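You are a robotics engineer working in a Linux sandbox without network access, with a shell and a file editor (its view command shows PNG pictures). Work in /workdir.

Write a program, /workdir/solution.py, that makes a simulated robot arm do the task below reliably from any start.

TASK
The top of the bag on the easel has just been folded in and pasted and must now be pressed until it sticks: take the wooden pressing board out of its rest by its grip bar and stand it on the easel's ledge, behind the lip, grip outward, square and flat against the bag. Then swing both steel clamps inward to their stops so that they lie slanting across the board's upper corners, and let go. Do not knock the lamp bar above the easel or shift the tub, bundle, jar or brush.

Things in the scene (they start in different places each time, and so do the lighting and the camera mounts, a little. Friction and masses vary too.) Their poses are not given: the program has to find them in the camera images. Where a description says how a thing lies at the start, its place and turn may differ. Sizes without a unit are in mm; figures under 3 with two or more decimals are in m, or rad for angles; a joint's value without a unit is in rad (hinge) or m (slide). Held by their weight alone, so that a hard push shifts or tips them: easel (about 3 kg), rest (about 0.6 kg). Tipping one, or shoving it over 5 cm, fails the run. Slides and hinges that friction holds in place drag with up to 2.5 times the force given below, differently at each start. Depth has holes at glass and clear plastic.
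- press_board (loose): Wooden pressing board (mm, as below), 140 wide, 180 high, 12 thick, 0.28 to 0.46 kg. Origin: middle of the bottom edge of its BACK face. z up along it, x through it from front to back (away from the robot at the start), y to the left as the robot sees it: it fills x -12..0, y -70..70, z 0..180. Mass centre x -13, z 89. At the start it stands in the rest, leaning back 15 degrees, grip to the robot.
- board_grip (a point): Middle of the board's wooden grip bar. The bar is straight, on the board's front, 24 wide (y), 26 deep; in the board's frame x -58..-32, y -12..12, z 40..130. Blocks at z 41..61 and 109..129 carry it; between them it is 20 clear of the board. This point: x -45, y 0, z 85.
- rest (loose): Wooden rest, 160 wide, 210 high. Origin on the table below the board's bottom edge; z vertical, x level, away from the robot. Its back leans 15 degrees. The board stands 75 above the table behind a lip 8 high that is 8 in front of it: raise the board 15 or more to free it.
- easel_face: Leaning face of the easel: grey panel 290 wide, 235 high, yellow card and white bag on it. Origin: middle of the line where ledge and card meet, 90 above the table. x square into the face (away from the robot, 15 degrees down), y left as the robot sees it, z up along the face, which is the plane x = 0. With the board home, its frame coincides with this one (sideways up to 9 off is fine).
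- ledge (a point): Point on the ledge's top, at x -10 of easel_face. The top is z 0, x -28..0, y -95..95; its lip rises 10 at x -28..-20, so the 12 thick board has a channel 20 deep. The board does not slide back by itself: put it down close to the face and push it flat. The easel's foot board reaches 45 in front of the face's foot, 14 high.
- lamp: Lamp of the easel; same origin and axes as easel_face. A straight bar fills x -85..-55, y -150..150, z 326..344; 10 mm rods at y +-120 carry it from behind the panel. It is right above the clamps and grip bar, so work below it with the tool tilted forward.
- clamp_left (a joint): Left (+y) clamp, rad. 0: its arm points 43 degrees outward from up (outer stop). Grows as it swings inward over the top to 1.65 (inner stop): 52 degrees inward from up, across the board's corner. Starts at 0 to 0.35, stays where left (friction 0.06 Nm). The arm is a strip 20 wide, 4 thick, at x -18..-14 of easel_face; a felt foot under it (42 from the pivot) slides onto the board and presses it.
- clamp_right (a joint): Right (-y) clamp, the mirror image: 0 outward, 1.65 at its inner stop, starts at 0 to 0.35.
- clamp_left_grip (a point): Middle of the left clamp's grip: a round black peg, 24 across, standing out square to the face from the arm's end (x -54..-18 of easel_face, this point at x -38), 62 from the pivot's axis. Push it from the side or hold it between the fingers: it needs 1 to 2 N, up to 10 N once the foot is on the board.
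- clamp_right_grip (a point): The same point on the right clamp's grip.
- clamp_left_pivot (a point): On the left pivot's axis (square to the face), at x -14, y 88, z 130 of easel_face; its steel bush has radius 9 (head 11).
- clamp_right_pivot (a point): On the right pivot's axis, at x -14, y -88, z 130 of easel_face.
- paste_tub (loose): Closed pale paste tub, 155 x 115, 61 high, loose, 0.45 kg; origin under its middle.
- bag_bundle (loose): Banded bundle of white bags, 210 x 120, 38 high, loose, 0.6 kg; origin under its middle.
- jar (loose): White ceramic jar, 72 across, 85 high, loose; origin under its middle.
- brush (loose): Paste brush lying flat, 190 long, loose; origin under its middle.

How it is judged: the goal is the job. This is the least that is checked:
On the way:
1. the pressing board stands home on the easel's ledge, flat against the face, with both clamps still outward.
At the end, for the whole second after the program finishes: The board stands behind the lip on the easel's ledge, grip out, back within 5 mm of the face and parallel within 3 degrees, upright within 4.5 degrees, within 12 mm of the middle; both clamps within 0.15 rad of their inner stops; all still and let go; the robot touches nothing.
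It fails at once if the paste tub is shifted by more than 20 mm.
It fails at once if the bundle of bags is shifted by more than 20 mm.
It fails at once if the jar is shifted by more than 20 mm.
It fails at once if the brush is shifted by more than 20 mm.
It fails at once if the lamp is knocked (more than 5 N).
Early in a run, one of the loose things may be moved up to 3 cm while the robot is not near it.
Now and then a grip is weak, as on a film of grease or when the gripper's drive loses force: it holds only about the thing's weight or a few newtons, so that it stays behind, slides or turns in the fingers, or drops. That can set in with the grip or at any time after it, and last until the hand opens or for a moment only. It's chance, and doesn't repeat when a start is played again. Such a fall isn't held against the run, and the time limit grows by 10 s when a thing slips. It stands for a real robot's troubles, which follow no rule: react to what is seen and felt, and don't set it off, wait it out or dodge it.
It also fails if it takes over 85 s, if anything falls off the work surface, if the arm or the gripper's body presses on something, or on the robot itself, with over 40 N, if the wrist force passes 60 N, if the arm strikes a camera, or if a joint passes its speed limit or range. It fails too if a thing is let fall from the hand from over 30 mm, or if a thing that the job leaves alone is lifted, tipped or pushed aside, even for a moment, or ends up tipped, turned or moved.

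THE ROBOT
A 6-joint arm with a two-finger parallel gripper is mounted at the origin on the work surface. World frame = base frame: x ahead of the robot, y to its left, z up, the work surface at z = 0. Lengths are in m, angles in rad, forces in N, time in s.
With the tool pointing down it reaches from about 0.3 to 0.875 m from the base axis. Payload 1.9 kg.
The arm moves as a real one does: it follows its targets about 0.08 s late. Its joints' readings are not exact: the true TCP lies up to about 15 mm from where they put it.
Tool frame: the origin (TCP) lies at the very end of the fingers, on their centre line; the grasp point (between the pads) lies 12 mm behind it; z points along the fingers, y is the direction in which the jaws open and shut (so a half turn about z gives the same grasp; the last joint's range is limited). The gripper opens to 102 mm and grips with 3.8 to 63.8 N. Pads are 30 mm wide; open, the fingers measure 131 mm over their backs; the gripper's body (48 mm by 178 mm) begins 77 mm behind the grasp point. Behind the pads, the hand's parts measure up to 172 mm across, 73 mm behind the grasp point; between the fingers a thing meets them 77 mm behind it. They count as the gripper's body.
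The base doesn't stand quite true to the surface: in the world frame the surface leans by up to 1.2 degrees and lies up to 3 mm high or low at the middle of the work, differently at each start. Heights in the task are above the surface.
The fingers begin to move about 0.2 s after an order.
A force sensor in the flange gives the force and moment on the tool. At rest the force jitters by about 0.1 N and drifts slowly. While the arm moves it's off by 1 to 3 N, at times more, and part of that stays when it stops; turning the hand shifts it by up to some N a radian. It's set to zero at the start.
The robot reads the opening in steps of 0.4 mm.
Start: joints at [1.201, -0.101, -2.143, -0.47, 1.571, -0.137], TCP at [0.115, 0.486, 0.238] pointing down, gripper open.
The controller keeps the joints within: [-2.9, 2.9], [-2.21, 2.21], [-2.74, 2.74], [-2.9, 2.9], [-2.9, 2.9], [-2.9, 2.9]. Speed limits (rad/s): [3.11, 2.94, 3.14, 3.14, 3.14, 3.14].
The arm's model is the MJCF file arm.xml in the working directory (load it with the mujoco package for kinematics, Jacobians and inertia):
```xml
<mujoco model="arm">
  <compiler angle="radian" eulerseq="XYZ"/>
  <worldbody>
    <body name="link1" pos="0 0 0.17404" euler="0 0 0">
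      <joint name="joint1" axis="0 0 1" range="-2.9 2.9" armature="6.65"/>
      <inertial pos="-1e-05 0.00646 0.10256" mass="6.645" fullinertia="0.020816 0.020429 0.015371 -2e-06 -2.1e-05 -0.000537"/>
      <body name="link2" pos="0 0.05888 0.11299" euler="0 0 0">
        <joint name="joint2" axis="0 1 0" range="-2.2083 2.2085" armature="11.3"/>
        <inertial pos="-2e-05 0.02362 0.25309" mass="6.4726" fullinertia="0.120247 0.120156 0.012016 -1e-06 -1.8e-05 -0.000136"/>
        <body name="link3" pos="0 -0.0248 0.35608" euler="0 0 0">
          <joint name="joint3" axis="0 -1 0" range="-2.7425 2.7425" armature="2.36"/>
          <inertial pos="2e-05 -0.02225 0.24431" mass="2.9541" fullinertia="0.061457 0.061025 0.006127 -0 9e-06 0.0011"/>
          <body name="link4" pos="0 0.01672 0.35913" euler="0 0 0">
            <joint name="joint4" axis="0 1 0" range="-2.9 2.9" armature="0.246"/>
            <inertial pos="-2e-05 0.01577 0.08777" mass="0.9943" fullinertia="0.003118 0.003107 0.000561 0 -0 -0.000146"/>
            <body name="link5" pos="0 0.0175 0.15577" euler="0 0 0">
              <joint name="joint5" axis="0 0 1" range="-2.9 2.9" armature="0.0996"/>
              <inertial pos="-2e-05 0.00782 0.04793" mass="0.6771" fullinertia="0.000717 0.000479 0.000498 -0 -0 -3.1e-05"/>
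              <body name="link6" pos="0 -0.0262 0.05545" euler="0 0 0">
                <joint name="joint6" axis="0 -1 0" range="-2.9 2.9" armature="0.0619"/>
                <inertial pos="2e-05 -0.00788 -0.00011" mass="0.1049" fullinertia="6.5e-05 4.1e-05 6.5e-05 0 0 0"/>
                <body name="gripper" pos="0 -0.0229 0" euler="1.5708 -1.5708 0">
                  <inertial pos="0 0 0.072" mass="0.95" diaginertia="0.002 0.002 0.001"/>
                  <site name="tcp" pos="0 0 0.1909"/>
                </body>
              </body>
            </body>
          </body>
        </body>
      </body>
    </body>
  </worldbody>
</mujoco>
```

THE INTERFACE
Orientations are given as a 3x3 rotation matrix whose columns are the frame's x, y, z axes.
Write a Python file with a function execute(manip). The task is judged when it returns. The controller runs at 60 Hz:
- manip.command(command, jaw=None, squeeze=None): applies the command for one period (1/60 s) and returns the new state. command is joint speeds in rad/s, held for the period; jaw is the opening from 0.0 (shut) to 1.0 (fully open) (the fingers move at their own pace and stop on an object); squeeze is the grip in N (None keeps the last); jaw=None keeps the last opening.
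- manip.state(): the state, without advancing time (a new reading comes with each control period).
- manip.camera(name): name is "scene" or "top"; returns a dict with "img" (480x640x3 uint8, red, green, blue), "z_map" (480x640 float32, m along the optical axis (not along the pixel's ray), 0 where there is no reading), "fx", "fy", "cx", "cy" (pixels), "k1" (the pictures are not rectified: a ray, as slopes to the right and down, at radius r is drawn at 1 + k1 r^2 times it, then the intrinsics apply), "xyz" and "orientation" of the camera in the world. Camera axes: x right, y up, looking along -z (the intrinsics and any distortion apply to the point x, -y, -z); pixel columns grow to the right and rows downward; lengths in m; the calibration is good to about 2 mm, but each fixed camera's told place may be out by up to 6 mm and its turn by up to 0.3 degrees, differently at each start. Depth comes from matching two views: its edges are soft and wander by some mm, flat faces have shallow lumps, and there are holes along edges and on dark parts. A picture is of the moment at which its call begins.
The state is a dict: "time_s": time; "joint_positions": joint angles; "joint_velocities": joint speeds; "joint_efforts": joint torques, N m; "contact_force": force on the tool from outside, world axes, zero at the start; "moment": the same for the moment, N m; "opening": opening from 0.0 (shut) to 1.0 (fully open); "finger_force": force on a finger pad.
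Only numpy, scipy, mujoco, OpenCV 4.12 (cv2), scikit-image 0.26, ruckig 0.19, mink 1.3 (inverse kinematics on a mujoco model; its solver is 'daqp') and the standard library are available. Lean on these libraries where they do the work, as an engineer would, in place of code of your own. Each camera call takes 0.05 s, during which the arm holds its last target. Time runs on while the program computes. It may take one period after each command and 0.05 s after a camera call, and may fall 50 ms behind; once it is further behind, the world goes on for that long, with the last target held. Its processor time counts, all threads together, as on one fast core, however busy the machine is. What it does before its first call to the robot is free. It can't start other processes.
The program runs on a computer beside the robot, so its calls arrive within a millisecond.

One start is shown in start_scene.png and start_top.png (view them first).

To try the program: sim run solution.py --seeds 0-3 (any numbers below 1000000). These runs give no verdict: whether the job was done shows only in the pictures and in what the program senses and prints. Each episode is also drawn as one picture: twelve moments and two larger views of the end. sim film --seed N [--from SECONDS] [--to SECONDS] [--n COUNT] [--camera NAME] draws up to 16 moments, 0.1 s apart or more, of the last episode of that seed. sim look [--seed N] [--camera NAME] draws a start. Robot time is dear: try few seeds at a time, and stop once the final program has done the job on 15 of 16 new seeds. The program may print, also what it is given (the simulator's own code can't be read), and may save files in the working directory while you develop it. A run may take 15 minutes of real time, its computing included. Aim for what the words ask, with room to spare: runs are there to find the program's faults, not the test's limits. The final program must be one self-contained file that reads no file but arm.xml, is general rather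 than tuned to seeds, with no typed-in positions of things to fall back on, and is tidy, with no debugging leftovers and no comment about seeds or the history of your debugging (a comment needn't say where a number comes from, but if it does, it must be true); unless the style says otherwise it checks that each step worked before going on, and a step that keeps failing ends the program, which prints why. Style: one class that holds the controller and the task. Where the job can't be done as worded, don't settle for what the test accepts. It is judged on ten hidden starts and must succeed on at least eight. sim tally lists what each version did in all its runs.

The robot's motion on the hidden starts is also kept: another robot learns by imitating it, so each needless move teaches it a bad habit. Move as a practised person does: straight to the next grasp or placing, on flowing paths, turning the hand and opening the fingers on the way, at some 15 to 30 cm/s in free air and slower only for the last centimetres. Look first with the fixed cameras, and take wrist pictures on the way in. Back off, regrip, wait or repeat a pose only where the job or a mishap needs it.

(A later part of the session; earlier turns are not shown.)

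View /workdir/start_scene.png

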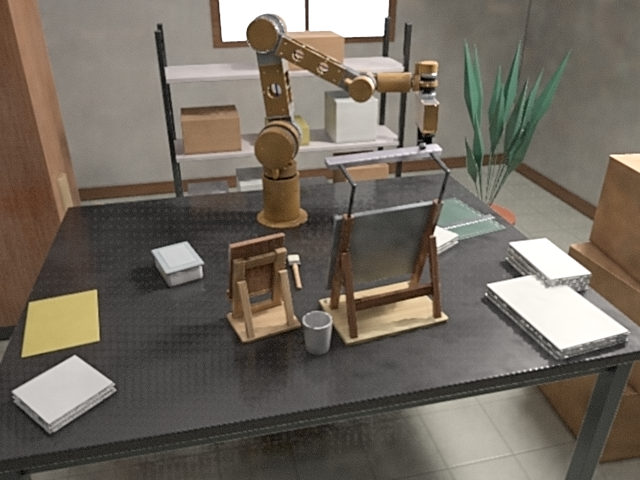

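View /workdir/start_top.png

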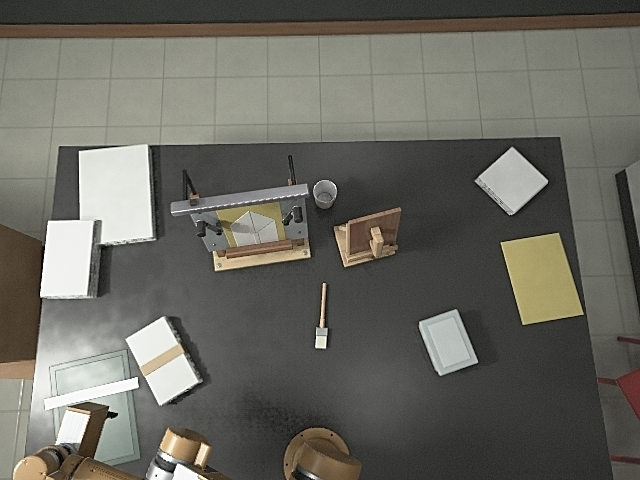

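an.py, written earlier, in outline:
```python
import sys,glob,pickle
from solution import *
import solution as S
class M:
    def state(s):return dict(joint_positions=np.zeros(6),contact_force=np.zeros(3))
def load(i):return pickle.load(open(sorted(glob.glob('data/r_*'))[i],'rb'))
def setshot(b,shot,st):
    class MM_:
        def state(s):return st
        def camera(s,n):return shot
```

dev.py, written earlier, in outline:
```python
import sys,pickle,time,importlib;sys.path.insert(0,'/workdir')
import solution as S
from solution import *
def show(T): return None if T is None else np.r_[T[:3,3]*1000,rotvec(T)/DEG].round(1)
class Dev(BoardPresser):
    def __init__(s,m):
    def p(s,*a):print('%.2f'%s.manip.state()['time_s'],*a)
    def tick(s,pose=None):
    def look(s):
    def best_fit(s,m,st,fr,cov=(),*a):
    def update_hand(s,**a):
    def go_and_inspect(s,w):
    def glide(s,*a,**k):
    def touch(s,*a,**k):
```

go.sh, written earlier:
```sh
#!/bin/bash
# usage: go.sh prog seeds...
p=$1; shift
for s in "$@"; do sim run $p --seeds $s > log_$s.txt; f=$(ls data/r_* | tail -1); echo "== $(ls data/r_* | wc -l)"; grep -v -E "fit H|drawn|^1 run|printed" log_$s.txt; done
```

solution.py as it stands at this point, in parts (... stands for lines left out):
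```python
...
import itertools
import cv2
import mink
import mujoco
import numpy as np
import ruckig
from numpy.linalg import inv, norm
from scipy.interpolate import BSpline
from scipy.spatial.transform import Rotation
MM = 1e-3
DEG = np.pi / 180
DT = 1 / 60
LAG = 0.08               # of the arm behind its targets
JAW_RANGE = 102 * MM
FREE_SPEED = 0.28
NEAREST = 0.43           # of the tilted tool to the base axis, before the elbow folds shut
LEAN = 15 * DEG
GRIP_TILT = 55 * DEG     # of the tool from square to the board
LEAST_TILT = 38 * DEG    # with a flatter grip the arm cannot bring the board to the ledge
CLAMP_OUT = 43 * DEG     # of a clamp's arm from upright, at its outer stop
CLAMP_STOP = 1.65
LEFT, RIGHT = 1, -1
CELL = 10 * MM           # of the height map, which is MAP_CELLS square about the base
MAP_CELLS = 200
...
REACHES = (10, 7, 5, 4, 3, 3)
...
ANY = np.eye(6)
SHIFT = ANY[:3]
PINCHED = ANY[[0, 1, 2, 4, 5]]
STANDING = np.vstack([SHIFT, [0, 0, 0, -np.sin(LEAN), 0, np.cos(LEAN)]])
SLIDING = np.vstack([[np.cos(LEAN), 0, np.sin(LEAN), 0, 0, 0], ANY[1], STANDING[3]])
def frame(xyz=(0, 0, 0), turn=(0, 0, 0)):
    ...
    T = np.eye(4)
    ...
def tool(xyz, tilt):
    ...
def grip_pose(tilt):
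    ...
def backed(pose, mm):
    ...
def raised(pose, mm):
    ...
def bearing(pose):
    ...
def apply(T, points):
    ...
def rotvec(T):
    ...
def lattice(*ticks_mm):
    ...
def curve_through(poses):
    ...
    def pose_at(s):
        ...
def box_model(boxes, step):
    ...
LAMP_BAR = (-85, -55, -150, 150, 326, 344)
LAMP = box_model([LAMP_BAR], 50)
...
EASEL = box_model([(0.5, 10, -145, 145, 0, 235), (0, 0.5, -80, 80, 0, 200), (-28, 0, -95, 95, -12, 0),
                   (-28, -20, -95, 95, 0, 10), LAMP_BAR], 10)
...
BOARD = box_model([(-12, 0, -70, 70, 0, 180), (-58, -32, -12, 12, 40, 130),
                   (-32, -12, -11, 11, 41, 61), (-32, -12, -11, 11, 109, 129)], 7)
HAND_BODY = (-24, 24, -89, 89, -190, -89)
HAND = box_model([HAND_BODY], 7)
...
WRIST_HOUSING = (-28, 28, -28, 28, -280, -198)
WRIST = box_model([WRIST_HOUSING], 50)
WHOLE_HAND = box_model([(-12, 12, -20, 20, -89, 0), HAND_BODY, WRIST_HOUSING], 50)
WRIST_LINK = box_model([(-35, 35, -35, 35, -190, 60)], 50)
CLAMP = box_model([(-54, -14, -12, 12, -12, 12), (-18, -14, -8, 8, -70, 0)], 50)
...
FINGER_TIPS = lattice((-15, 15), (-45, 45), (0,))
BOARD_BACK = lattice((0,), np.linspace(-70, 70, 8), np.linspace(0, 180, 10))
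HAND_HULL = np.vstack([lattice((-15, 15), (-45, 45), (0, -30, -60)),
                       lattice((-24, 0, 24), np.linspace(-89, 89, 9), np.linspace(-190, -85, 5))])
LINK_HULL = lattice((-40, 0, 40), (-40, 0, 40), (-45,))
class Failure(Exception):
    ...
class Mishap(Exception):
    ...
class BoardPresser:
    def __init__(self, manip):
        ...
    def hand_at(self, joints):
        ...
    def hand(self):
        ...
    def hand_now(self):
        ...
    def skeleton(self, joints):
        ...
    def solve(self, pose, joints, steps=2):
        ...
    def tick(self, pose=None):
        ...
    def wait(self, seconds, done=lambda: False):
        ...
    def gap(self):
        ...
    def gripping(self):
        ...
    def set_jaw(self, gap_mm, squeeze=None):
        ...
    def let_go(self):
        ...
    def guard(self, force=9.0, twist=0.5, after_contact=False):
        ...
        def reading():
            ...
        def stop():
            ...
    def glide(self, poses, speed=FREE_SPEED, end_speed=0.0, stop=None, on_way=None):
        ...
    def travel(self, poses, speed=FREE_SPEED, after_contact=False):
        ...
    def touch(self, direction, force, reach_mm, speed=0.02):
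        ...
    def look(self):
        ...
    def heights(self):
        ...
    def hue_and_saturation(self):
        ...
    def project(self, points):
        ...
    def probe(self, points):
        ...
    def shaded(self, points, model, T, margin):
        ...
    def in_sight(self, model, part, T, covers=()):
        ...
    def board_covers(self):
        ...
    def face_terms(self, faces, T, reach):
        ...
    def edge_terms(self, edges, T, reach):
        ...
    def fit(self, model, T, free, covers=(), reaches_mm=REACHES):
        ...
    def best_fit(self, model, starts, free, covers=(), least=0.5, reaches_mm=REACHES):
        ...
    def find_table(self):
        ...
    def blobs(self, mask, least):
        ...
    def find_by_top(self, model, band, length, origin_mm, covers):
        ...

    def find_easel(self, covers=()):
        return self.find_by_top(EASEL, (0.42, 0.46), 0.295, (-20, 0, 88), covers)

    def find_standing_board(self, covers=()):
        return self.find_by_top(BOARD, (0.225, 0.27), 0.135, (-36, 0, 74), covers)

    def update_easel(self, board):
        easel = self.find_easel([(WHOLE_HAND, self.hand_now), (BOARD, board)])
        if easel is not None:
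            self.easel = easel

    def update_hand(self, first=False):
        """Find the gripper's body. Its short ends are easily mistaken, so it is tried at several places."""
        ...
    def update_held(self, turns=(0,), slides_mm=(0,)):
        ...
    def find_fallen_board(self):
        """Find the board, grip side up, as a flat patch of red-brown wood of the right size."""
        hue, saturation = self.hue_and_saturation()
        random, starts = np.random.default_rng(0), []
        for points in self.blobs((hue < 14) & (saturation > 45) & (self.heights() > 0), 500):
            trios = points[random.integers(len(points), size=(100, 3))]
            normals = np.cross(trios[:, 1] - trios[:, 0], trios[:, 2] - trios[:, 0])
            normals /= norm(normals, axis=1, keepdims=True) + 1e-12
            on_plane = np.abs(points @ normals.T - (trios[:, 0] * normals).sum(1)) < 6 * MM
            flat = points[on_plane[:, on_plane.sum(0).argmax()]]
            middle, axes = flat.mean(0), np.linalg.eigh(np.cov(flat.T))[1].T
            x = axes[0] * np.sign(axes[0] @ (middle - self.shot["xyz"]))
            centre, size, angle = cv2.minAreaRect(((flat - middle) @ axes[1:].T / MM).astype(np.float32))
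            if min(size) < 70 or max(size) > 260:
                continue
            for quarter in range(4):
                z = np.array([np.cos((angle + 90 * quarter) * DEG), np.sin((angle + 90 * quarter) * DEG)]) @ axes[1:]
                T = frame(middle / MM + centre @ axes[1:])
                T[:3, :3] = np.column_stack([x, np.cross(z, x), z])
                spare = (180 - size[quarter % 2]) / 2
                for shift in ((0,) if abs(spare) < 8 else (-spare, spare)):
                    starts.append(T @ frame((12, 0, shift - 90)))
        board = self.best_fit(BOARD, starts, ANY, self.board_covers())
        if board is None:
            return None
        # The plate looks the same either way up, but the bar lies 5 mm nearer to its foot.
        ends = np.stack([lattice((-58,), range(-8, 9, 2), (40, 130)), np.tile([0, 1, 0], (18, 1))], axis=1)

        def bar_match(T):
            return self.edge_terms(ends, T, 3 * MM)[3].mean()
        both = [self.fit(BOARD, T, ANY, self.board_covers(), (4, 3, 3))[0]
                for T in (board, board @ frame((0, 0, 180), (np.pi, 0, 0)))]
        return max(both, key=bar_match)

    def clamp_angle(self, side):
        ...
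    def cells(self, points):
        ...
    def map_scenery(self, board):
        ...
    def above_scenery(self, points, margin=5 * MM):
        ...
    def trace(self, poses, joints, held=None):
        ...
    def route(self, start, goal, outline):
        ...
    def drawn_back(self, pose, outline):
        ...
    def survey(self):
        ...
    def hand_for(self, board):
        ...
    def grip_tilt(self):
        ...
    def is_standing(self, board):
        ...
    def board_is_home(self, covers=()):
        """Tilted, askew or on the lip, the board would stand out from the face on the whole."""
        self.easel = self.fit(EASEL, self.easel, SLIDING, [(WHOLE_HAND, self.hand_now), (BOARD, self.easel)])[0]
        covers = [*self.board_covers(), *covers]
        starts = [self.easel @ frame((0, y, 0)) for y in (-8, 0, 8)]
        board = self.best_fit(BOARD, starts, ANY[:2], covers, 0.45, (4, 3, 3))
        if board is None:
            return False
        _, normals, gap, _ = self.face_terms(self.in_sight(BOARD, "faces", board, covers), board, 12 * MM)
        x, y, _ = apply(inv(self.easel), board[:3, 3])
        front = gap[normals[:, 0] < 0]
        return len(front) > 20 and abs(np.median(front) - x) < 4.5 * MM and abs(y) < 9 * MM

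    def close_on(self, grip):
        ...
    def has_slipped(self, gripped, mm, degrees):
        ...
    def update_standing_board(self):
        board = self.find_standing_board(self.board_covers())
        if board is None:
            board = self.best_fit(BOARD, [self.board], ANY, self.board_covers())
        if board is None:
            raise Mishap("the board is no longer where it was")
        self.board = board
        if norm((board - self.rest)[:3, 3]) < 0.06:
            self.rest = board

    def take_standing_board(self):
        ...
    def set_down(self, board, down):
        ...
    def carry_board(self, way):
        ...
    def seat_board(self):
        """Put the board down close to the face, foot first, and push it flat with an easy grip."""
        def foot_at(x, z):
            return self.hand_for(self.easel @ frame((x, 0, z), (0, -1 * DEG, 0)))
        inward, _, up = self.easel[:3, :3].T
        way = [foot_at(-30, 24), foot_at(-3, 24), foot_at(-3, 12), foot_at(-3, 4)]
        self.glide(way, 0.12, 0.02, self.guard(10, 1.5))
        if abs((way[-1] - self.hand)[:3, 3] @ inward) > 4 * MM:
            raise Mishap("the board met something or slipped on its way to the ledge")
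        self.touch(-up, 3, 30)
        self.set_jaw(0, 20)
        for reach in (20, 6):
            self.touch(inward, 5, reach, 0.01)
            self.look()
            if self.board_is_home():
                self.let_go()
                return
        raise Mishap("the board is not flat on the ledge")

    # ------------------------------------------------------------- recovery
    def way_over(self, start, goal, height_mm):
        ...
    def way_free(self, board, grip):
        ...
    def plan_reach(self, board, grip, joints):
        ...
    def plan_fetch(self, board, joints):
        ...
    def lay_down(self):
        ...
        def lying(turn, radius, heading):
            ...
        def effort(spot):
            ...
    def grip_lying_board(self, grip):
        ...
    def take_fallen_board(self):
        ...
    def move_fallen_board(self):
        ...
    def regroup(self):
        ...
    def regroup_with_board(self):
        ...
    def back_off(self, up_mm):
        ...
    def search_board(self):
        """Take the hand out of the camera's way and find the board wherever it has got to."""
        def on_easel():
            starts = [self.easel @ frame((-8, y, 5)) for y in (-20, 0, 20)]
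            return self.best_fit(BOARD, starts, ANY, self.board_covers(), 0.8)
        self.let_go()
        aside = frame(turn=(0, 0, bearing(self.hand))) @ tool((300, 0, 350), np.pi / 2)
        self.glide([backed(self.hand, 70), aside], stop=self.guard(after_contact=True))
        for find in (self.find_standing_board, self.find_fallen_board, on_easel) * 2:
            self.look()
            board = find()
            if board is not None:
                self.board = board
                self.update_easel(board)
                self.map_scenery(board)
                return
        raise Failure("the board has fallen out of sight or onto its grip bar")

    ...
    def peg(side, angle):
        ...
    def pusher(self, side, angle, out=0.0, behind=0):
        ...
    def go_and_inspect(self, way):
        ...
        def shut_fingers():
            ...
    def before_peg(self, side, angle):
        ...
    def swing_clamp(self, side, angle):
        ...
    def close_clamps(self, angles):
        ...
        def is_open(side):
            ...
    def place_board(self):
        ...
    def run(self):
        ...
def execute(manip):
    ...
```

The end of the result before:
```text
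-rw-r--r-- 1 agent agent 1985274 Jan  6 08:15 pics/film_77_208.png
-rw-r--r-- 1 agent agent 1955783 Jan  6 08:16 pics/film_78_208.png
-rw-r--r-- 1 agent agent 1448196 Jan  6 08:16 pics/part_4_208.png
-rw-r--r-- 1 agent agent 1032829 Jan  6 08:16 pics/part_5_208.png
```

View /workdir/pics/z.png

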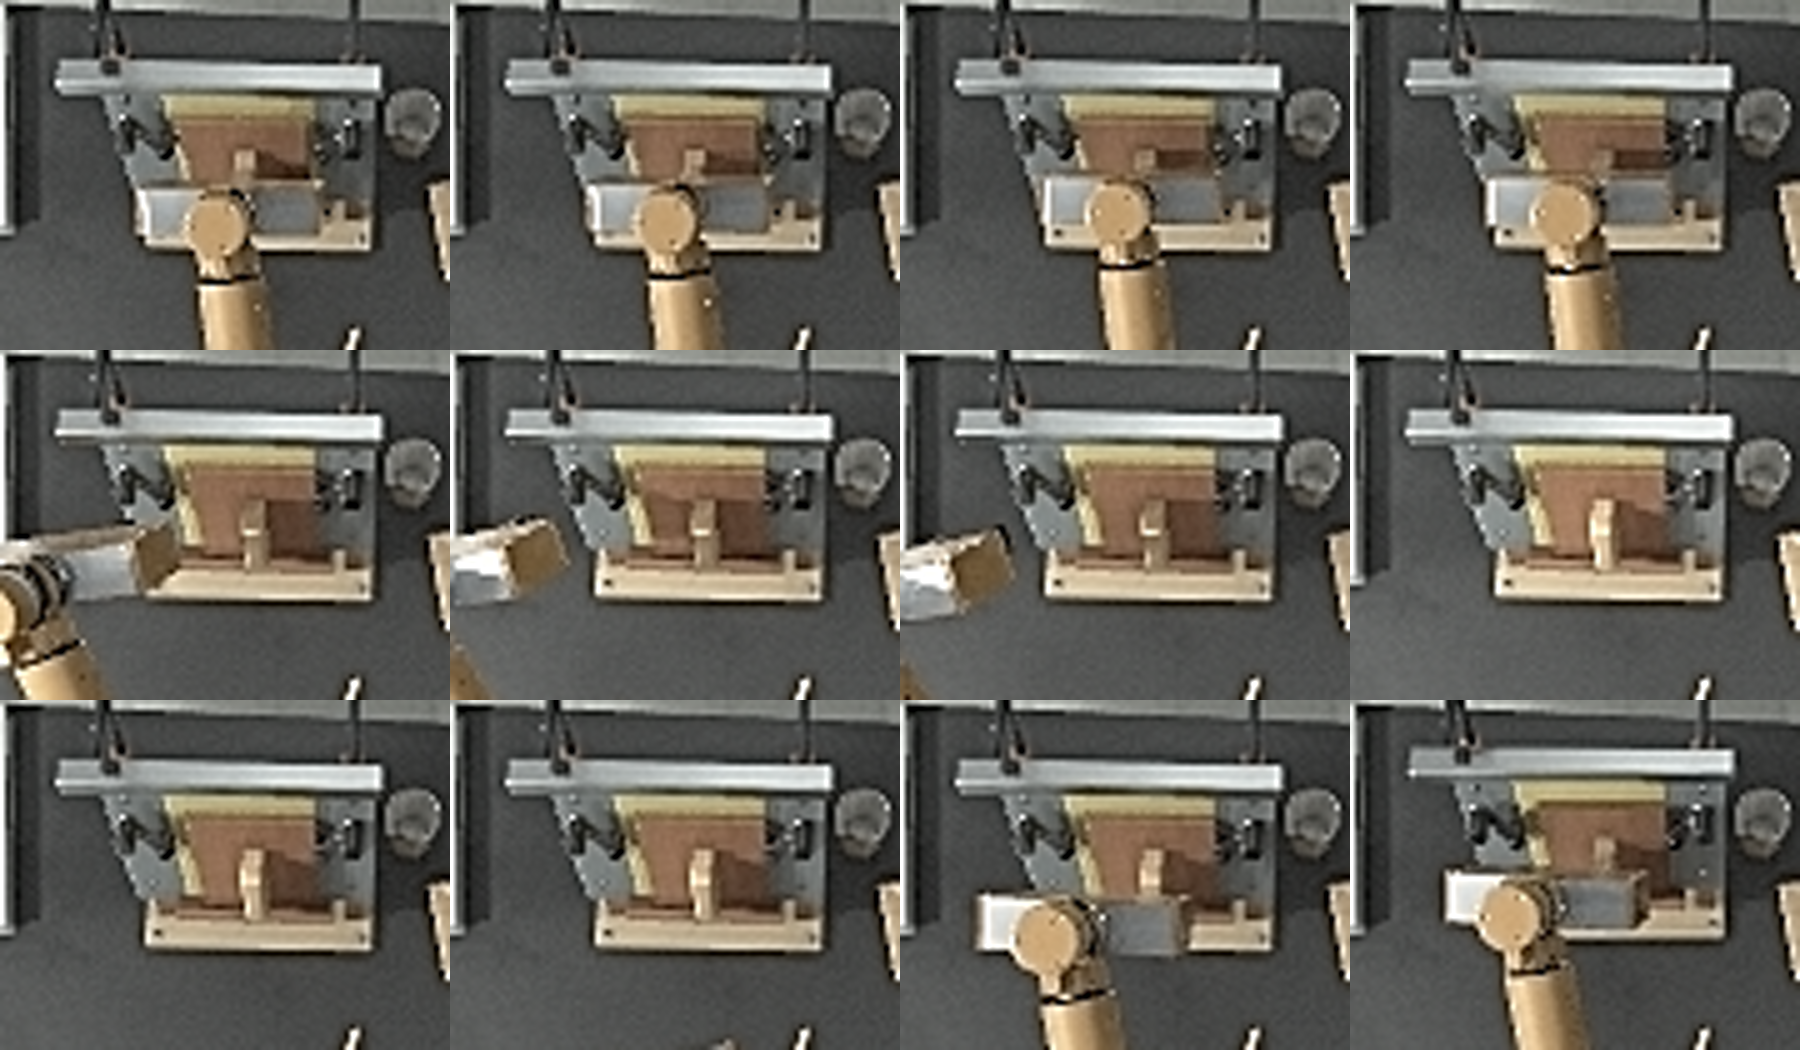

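```bash
cd /workdir && cat inj2.py inj.py edlib.py; python an.py 40 9.1 10.6 3; ./go.sh inj2.py 208; grep -E "fit H|fit E" log_208.txt; python an.py 41
```

View /workdir/pics/a.png

```text
import sys;sys.path.insert(0,'/workdir')
import dev
from solution import *
class D(dev.Dev):
    n=0
    def board_is_home(s,*a):
        s.n+=1;r=super().board_is_home(*a);return r and s.n not in (2,3,4,5)
def execute(m):dev.execute(m,D)
import sys,json;sys.path.insert(0,'/workdir')
import dev
kind,delay,dur=json.load(open('/workdir/inj.json'))
class Wrap:
    def __init__(s,m):s.m=m;s.t0=None;s.over=False;s.state=m.state;s.camera=m.camera
    def command(s,v,jaw=None,sq=None):
        st=s.m.state();t=st['time_s']
        if s.t0 is None and st['finger_force']>40:s.t0=t+delay
        if s.t0 and t>s.t0-.2 and not s.over:
            if t>s.t0+dur or jaw>.1:s.over=True
            elif kind=='weak':sq=3.8
            else:jaw=.265
        return s.m.command(v,jaw,sq)
def execute(m):dev.execute(Wrap(m))
s=open('solution.py').read()
def rep(a,b):
    global s
    assert s.count(a)>=1,a
    s=s.replace(a,b)
def between(a,b,new):
    global s
    i=s.index(a);j=s.index(b,i);s=s[:i]+new+s[j:]
def save():open('solution.py','w').write(s)
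9.12 touch517 [-43.1  -0.6  78.7] [-0.4  0.1 -3.4] F [ 0.2 -2.   5.1] M [-1. 75. -5.] 23.7 59.7
9.17 touch517 [-43.   -0.5  77.8] [-0.4 -0.  -3.5] F [ 0.6 -2.4 -0.5] M [-25.  38.  -4.] 23.7 59.7
9.22 touch539 [-42.9  -0.5  77.4] [-0.2 -0.  -1.5] F [ 1.2 -2.5 -2.4] M [-21.   1.  -2.] 24.1 20.0
9.27 touch539 [-42.8  -0.5  77.4] [ 0.2 -0.  -1.5] F [ 0.3 -1.7  1.3] M [-23.  43. -10.] 24.1 20.0
9.32 touch539 [-42.7  -0.5  77.4] [ 0.6 -0.  -1.5] F [ 0.6 -1.7  1.4] M [-21.  50. -10.] 24.1 20.0
9.37 touch539 [-42.3  -0.5  77.5] [ 0.7 -0.1 -1.6] F [ 0.4 -1.8  1.8] M [-17.  54.  -8.] 24.1 20.0
9.42 touch539 [-41.8  -0.4  77.4] [ 0.7 -0.1 -1.5] F [ 0.3 -2.1  1.1] M [-18.  51.  -7.] 24.1 20.0
9.47 touch539 [-41.2  -0.3  77.4] [ 0.6 -0.2 -1.5] F [ 0.7 -1.8  1.2] M [-20.  46.  -8.] 24.1 20.0
9.52 touch539 [-40.7  -0.2  77.4] [ 0.6 -0.3 -1.5] F [ 0.6 -2.   0.8] M [-20.  42.  -8.] 24.1 20.0
9.57 touch539 [-40.1  -0.2  77.5] [ 0.5 -0.4 -1.6] F [ 3.  -2.5 -1.5] M [ -7.  83. -18.] 24.1 20.0
9.62 touch539 [-39.6  -0.1  77.6] [ 0.5 -0.5 -1.7] F [ 4.6 -1.4 -1.9] M [ -0.  92. -29.] 24.1 20.0
9.67 touch539 [-39.1   0.1  77.8] [ 0.5 -0.6 -1.9] F [ 9.6 -2.6 -2.1] M [ 18. 146. -50.] 24.1 20.0
9.77  [-39.    0.6  77.7] [-0.6 -0.8 -1.9] F [12.4 -3.  -4.5] M [ 28. 148. -49.] 24.1 20.0
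9.82  [-38.9   0.6  77.7] [-0.6 -0.8 -1.9] F [11.4 -2.8 -4. ] M [ 27. 140. -48.] 24.1 20.0
9.87  [-39.    0.6  77.7] [-0.6 -0.8 -1.8] F [11.5 -3.1 -3.8] M [ 27. 140. -48.] 24.1 20.0
9.92  [-38.9   0.6  77.7] [-0.6 -0.8 -1.9] F [11.6 -2.8 -3.7] M [ 28. 140. -47.] 24.1 20.0
9.97  [-39.    0.5  77.5] [-0.6 -0.7 -1.7] F [ 1.3 -1.6  1.2] M [-1. 35. -3.] 27.3 0.0
10.02  [-39.    0.5  77.5] [-0.6 -0.7 -1.6] F [ 1.  -1.7  0.8] M [ 0. 32. -2.] 38.2 0.0
10.07 glide586 [-39.    0.6  77.4] [-0.7 -0.7 -1.5] F [ 0.7 -1.7  0.8] M [ 0. 30. -3.] 51.0 0.0
10.12 glide586 [-39.    0.6  77.3] [-1.1 -0.7 -0.7] F [ 0.8 -1.3  0.2] M [ 0. 30. -3.] 56.7 0.0
10.17 glide586 [-39.3   0.5  77. ] [-2.2 -0.7  1.5] F [ 0.7 -1.7  0.4] M [-1. 29. -4.] 58.8 0.0
10.22 glide586 [-40.3   0.4  77.1] [-3.6 -0.6  4.8] F [ 1.2 -2.2  0.2] M [-0. 31. -4.] 59.5 0.0
10.27 glide586 [-42.2   0.2  78.5] [-5.1 -0.5  8.1] F [ 0.8 -2.7  1.1] M [-1. 31. -5.] 59.8 0.0
10.32 glide586 [-45.1  -0.1  82. ] [-6.6 -0.3 10.9] F [ 0.  -2.1  1.1] M [-0. 30. -2.] 59.8 0.0
10.37 glide586 [-49.   -0.3  87.5] [-8.1 -0.1 12.9] F [ 0.4 -2.3  1.1] M [ 1. 30. -4.] 59.8 0.0
10.42 glide586 [-53.8  -0.6  94.7] [-9.4  0.2 14.3] F [ 0.5 -1.4  1.3] M [ 0. 30. -4.] 59.8 0.0
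10.47 glide586 [-59.4  -1.  103.3] [-10.2   0.5  14.7] F [ 0.1 -1.4  1.6] M [ 2. 30. -5.] 59.8 0.0
10.52 glide586 [-65.7  -1.3 112.9] [-10.2   0.7  13.9] F [ 0.8 -1.8  2. ] M [-1. 29. -5.] 59.8 0.0
10.57 glide586 [-72.1  -1.5 123. ] [-9.5  0.8 11.7] F [ 1.1 -3.2 -0.1] M [ 0. 31. -5.] 59.8 0.0
== 42
seed 208: ran (16.3 s, 0.07 s of it while the program computed)
  peaks (forces smoothed over 0.04 s; joint_speed as a share of its limit): {'wrist_N': 11.56, 'joint_speed': 0.34}
    0.05  fit B 1 [ 637.6 -154.9   71.5   -1.    15.3   11. ] from first [-0.9  2.1  0.6  0.1  0.  -0.5]
    3.53  fit B 1 [ 637.4 -155.4   72.2   -1.1   15.3   11.4] from first [-1.4  0.6  1.2  0.2 -0.  -0.9]
    5.58  fit B 2 [ 643.2 -156.   100.    -1.4   15.9   11.6] from first [-0.5 -0.4 -3.3  0.   1.   0.2]
    7.68  fit B 1 [617.1 158.5 127.3   0.1  14.4  -0.3] from first [ 3.1  0.1 -0.1 -0.  -1.  -1.4]
    9.18 touch True went 5.4 [-2.1  0.   0.7] ff 59.7
    9.68 touch True went 4.0 [1.8 0.8 0.6] ff 20.0
    9.73  fit B 3 [671.8 158.6  88.7   0.2  15.4   1.3] from first [-0.5  8.9  0.  -0.   0.  -0. ]
    11.83  fit B 3 [672.  158.1  88.6   0.2  15.4   1.2] from first [-0.1  8.2  0.  -0.   0.   0. ]
    11.88  fit B 3 [672.4 157.9  88.5   0.2  15.4   1.3] from first [ 0.2  8.2  0.  -0.   0.   0. ]
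    11.93  fit B 3 [672.3 157.9  88.6   0.2  15.4   1.2] from first [-0.1  8.1  0.  -0.  -0.   0. ]
    Trying again: the board does not stand home on the ledge.
    14.88  fit B 0 None from first None
    14.93  fit B 6 [669.8 155.9  87.   -1.4  16.1  -0.6] from first [ 1.  -3.2 -6.8  2.3 -0.3 -0.3]
    14.93 FAIL the board lies where the hand cannot get at its grip bar
    qmin [-0.47, -0.87, -2.5, -1.26, 1.08, -0.7] qmax [1.2, 0.49, -1.8, 0.18, 1.79, 0.23]
    0.05  fit E 1 [644.9 147.1  87.5   0.3  15.4   0.9] from first [-0.9  2.   0.6  0.   0.  -0. ]
    3.53  fit H True [ 0.3 -0.7  5.1]
    5.58  fit E 1 [671.9 158.1  88.4   0.3  15.4   1. ] from first [-2.   1.7  1.3  0.1  0.  -0.2]
    7.68  fit H True [0.4 1.1 4.9]
    7.68  fit E 1 [672.1 158.   88.5   0.2  15.4   1.2] from first [-2.   1.   1.5 -0.  -0.   0. ]
    11.83  fit H True [-1.4  1.2  5.9]
    11.88  fit H True [-1.5  1.4  6.1]
    11.93  fit H True [-1.6  0.6  6.7]
    14.93  fit E 1 [672.6 157.9  87.1   0.2  15.4   1.3] from first [-1.5  1.   0.1 -0.1 -0.   0.3]
```

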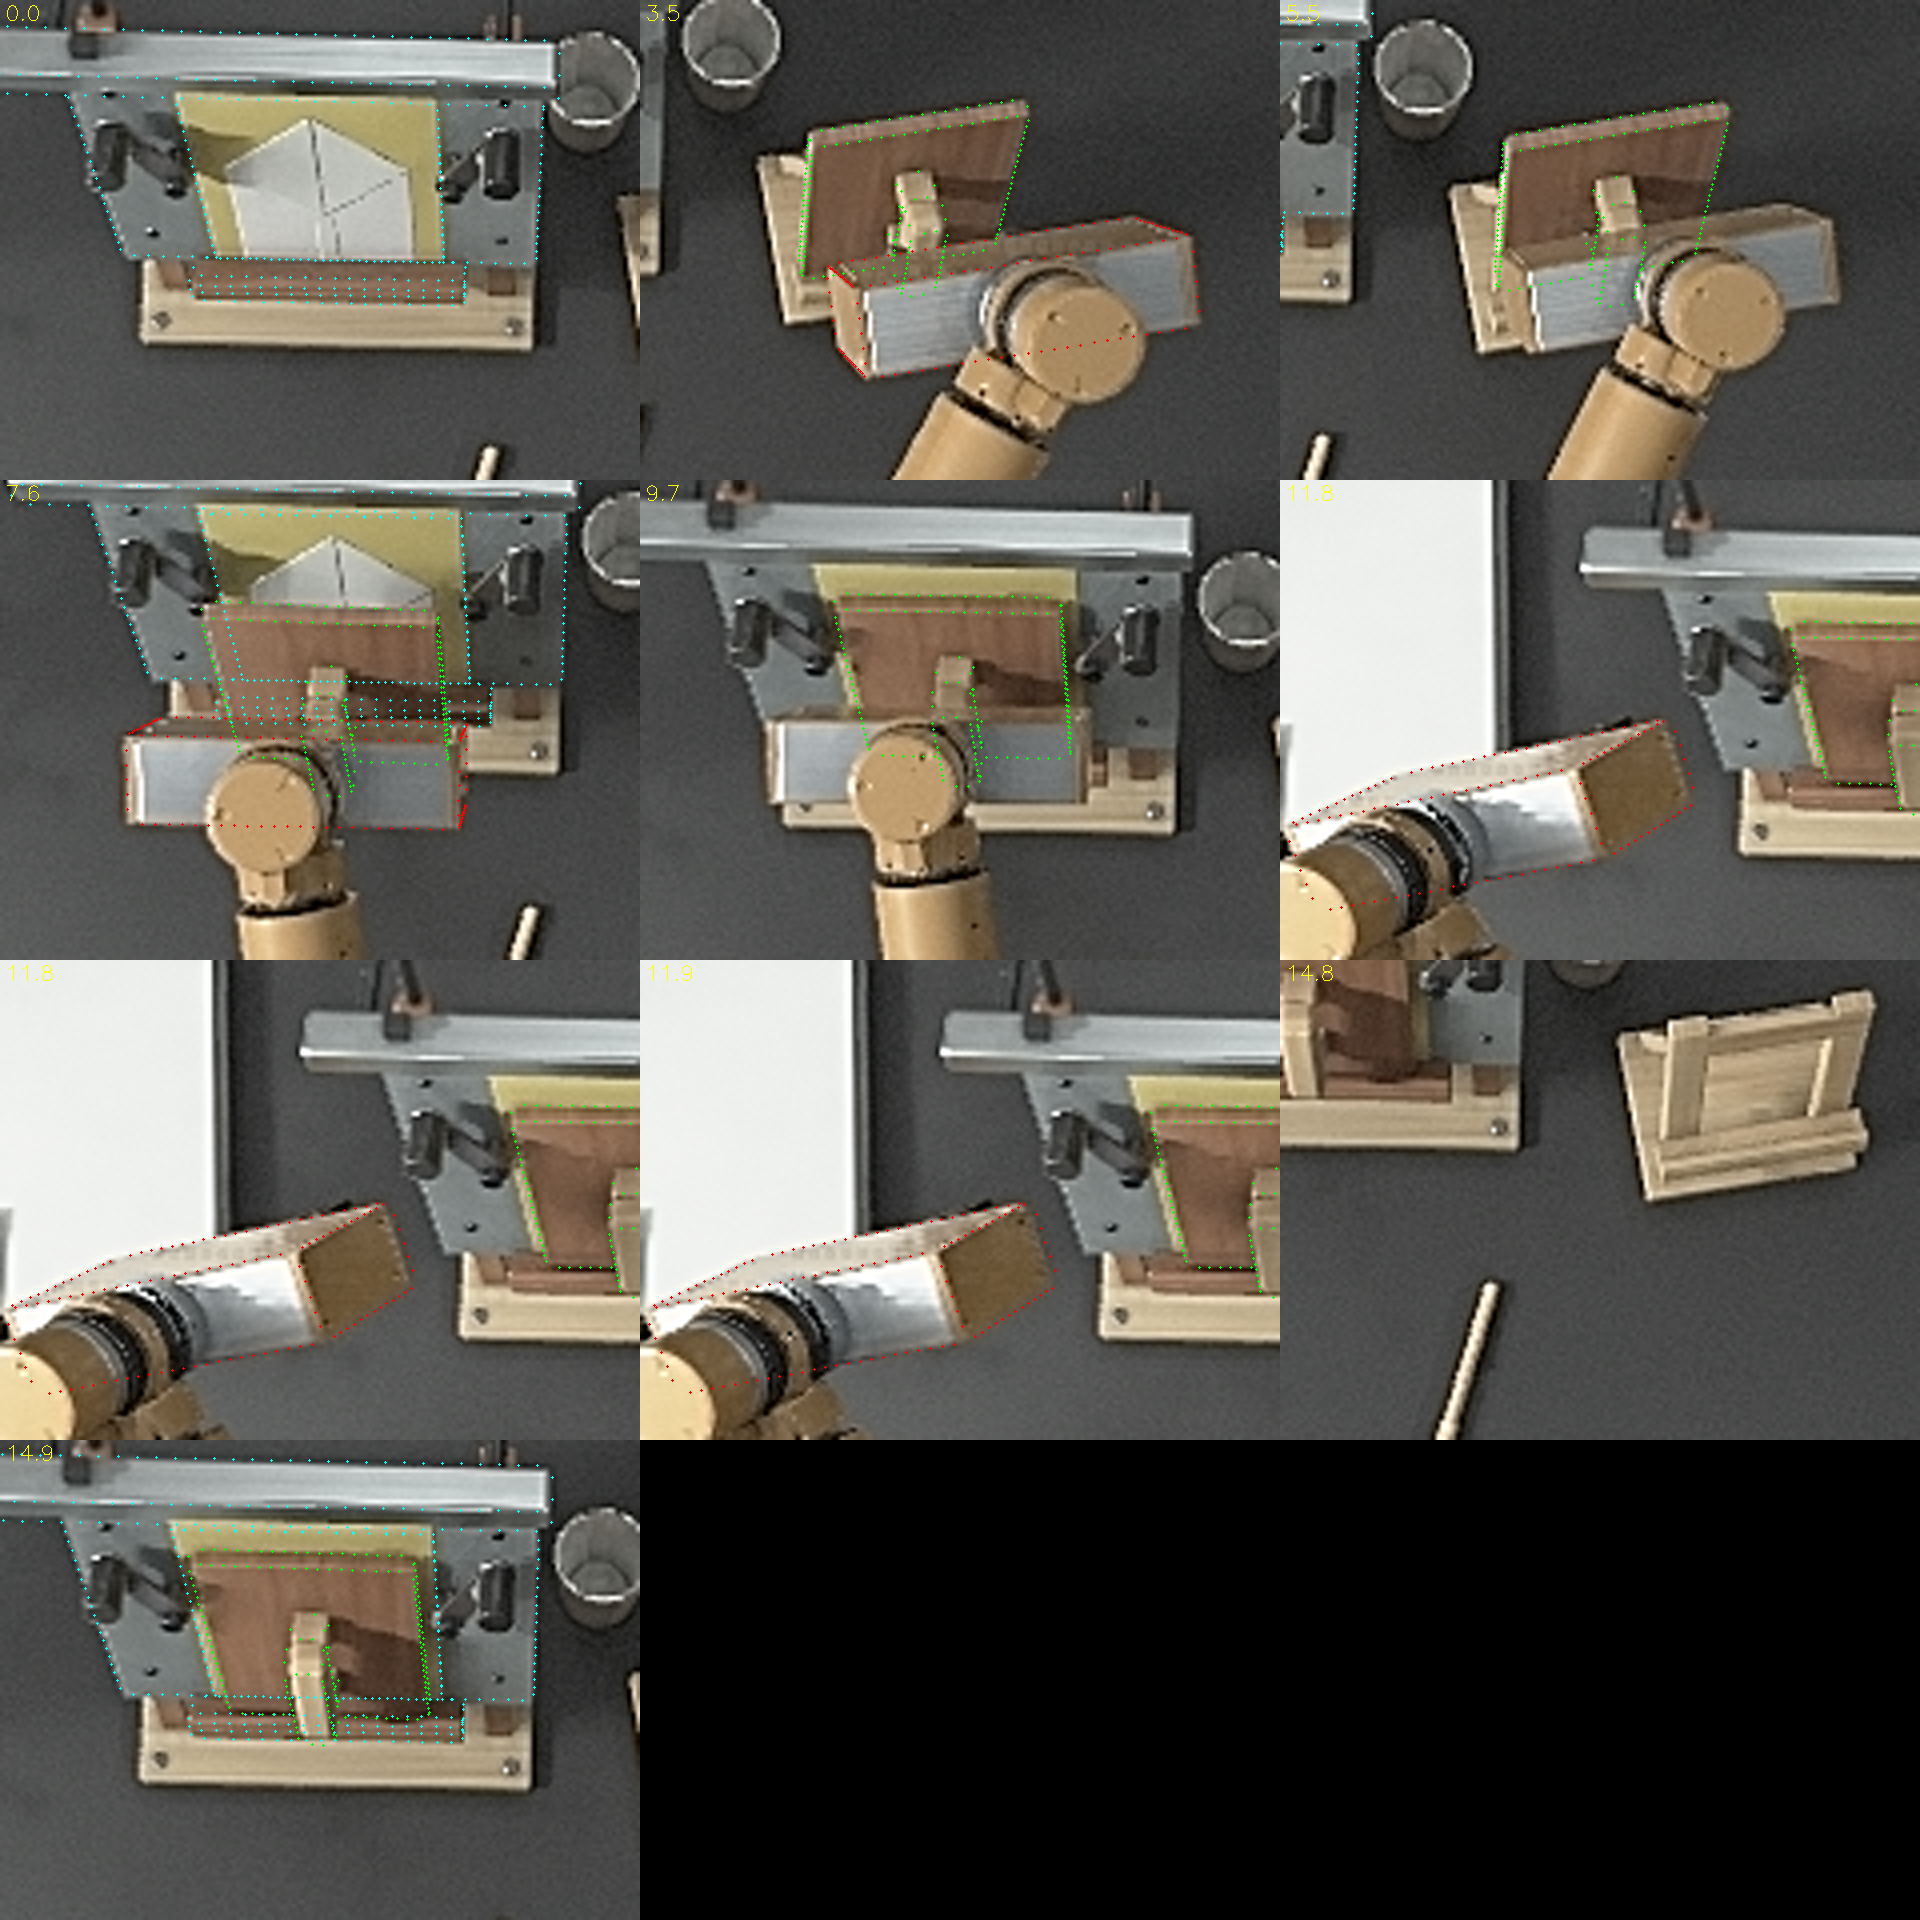

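```bash
cd /workdir && cp solution.py v12_backup.py && cat > ed30.py <<'E'
from edlib import *
rep('''    def update_easel(self, board):
''','''    def find_board_on_easel(self):
        """Find the board with its foot on the ledge or the lip. The bare face fits too, with the board sunk in it."""
        starts = [self.easel @ frame((x, y, z)) for x, z in ((0, 0), (-14, 8)) for y in range(-16, 17, 8)]
        board = self.best_fit(BOARD, starts, UNROLLED, self.board_covers(), 0.7, (5, 4, 3, 3))
        if board is not None and apply(inv(self.easel) @ board, [0, 0, 0.09])[0] < 5 * MM:
            return board
        return None

    def update_easel(self, board):
''')
rep('PINCHED','UNROLLED')
rep('''        board = self.find_standing_board(self.board_covers())
        if board is None:
            board = self.best_fit(BOARD, [self.board], ANY, self.board_covers())
''','''        on_easel = norm((self.board - self.easel)[:3, 3]) < 0.06
        board = self.find_board_on_easel() if on_easel else self.find_standing_board(self.board_covers())
        if board is None:
            board = self.best_fit(BOARD, [self.board], ANY, self.board_covers())
''')
rep('''        def on_easel():
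            starts = [self.easel @ frame((-8, y, 5)) for y in (-20, 0, 20)]
            return self.best_fit(BOARD, starts, ANY, self.board_covers(), 0.8)
''','')
rep('''(self.find_standing_board, self.find_fallen_board, on_easel) * 2:
            self.look()
            board = find()
            if board is not None:
                self.board = board
                self.update_easel(board)
''','''(self.find_standing_board, self.find_board_on_easel, self.find_fallen_board) * 2:
            self.look()
            self.update_easel(self.easel)
            board = find()
            if board is not None:
                self.board = board
''')
rep("return max(both, key=bar_match)","return max(both, key=lambda T: (self.is_standing(T), bar_match(T)))")
rep('''        """Tilted, askew or on the lip, the board would stand out from the face on the whole."""''',
'''        """Tilted, askew, on the lip or on a clamp's bush, the board would stand out from the face on the whole.

        Between the bushes it cannot be over 9 mm off the middle; the limit allows for the picture's error.
        """''')
rep("abs(y) < 9 * MM","abs(y) < 11 * MM")
rep('''        self.set_jaw(0, 20)
        for reach in (20, 6):
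            self.touch(inward, 5, reach, 0.01)
            self.look()
            if self.board_is_home():
''','''        self.set_jaw(0, 20)
        start = self.hand
        for reach in (20, 6):
            self.touch(inward, 5, reach, 0.01)
            self.look()
            if self.board_is_home():
                if (self.hand - start)[:3, 3] @ inward > 12 * MM:
                    # The fingers have slid until their tips press the board, and would drag it aside as they open.
                    self.touch(-inward, 5, 4, 0.01)
''')
save()
E
python ed30.py; awk 'length>120' solution.py; cat > t14.py <<'E'
from an import *
from dev import show
import time
for i in range(16,42):
    log,shots=load(i);b=BoardPresser(M());setshot(b,*shots[0][:2]);b.table=b.find_table();o=[]
    for shot,st,it in shots:
        l=min(log,key=lambda l:abs(l[1]['time_s']-st['time_s']-.1));b.easel=l[5];b.offset=l[3];setshot(b,shot,st)
        t=time.time();b.update_easel(b.easel);r=b.find_board_on_easel();t=time.time()-t
        o.append('%.0f:'%st['time_s']+('-' if r is None else str(np.round(show(inv(b.easel)@r)).astype(int).tolist()).replace(' ','')))
    print(i,*o,'%.2f'%t)
E
python t14.py
```

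```text
16 0:- 2:- 4:- 7:- 9:[-3,-1,-4,0,1,1] 11:[-1,-1,-2,0,0,0] 16:[-1,-1,-2,0,0,0] 19:- 0.05
17 0:- 3:- 5:- 7:- 10:[1,-1,0,0,-1,1] 12:[2,0,0,0,-1,0] 16:[1,1,2,0,-1,1] 20:- 0.05
18 0:- 3:- 5:- 7:- 10:- 12:- 14:- 16:- 18:- 20:- 23:- 25:- 27:- 29:- 0.06
19 0:- 2:- 4:- 6:- 9:[-1,0,-4,0,1,0] 11:[1,0,-2,0,0,-1] 16:[2,0,-2,0,0,0] 19:- 0.05
20 0:- 3:- 5:- 7:- 10:[-2,2,-3,0,0,1] 12:- 12:- 15:[0,0,2,0,-1,0] 17:[-1,0,0,0,0,0] 21:[-2,0,0,0,0,0] 24:- 0.05
21 0:- 3:- 5:- 7:- 18:- 20:[-2,0,-3,0,0,0] 22:[-2,1,3,0,0,1] 27:[-1,0,1,0,0,2] 30:- 0.07
22 0:- 3:- 5:- 9:- 9:- 23:- 26:[-2,0,-1,0,1,0] 28:[1,0,2,0,0,-1] 33:[0,1,2,0,-1,0] 36:- 0.06
23 0:- 2:- 4:- 5:- 6:- 8:- 10:[-2,-1,-1,0,1,-2] 12:[1,-1,-2,0,0,-1] 17:[0,0,2,0,0,0] 20:- 0.05
24 0:- 2:- 4:- 5:- 6:- 9:- 11:[-3,-1,1,0,-1,-2] 13:[0,0,-2,0,-1,0] 17:[0,0,0,0,-1,0] 21:- 0.05
25 0:- 4:- 6:- 9:- 9:- 24:- 26:[2,2,1,0,-2,0] 28:[0,1,1,0,0,1] 33:[0,1,0,0,0,1] 36:- 0.05
26 0:- 2:- 4:- 7:- 9:- 9:- 21:- 24:[1,0,2,0,-1,0] 26:[0,0,0,0,0,0] 30:[0,0,0,0,0,0] 33:- 0.06
27 0:- 4:- 6:- 10:- 10:- 0.06
28 0:- 3:- 6:- 9:- 10:- 12:- 14:- 16:- 18:- 20:[0,0,-4,0,0,-1] 22:[1,0,0,0,0,0] 26:[-1,1,0,0,0,1] 29:- 0.04
29 0:- 2:- 4:- 7:- 9:- 9:- 13:- 14:- 16:- 17:- 18:- 0.06
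30 0:- 2:- 5:- 7:- 8:[-32,2,5,0,10,-1] 10:- 11:- 23:- 25:[-1,1,1,0,0,-1] 27:[0,0,0,0,0,-1] 32:[0,1,2,0,0,-1] 35:- 0.06
31 0:- 4:- 6:- 10:- 10:- 25:- 27:[2,2,0,0,-1,1] 30:[0,1,-2,0,0,0] 34:[0,1,0,0,0,1] 37:- 0.05
32 0:- 2:- 4:- 7:- 9:- 9:- 24:- 26:[1,-2,-1,0,-1,0] 28:[-1,0,0,0,0,0] 32:[-2,0,0,0,0,-1] 36:- 0.05
33 0:- 2:- 4:- 5:- 6:- 9:- 11:[-3,0,-2,0,0,0] 13:[-7,1,-6,0,3,0] 17:[0,0,2,0,-1,2] 21:- 0.06
34 0:- 3:- 6:- 8:- 10:[2,2,1,0,-1,-1] 12:[1,0,-2,0,0,-2] 16:[1,0,0,0,-1,-1] 20:- 0.05
35 0:- 3:- 5:- 7:- 19:- 21:[-3,-2,1,0,1,0] 23:[-3,0,5,0,0,0] 27:[-2,-3,3,0,0,-1] 30:- 0.06
36 0:- 3:- 5:- 5:- 7:- 8:- 9:- 12:- 14:[2,-3,2,0,-2,0] 16:[1,0,0,0,-1,1] 20:[0,0,3,0,-1,2] 23:- 0.05
37 0:- 4:- 6:- 8:- 10:[-3,0,-1,0,1,0] 10:[-2,0,0,0,1,0] 13:- 15:[-4,0,1,0,1,0] 17:[-3,-2,-1,0,1,0] 22:[0,0,1,0,0,0] 25:- 0.05
38 0:- 3:- 5:- 7:- 9:[-5,0,0,0,1,1] 11:[0,1,1,0,0,1] 11:[0,1,1,0,-1,1] 11:[0,1,2,0,-1,1] 14:[0,0,1,0,0,1] 14:[1,0,1,0,-1,1] 16:[-3,0,0,0,1,1] 18:[-1,-5,18,0,-1,0] 19:- 21:- 24:[3,0,3,0,-2,0] 26:[-1,0,1,0,0,1] 30:[-1,0,-1,0,0,1] 34:- 0.06
39 0:- 2:- 4:- 8:- 8:- 22:- 24:[-3,0,-2,0,1,0] 26:[-3,-1,-5,0,2,0] 31:[-1,0,0,0,0,0] 34:- 0.05
40 0:- 3:- 6:- 8:- 10:[0,1,1,0,0,-1] 12:[0,0,1,0,0,-1] 16:[-1,0,1,0,0,-1] 19:- 0.05
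41 0:- 3:- 6:- 8:- 10:[0,1,1,0,0,-1] 12:[0,0,1,0,0,-1] 12:[1,0,0,0,-1,-1] 12:[1,0,1,0,-1,-1] 15:[0,0,0,0,0,-1] 15:[-2,0,1,0,0,-2] 0.06
```

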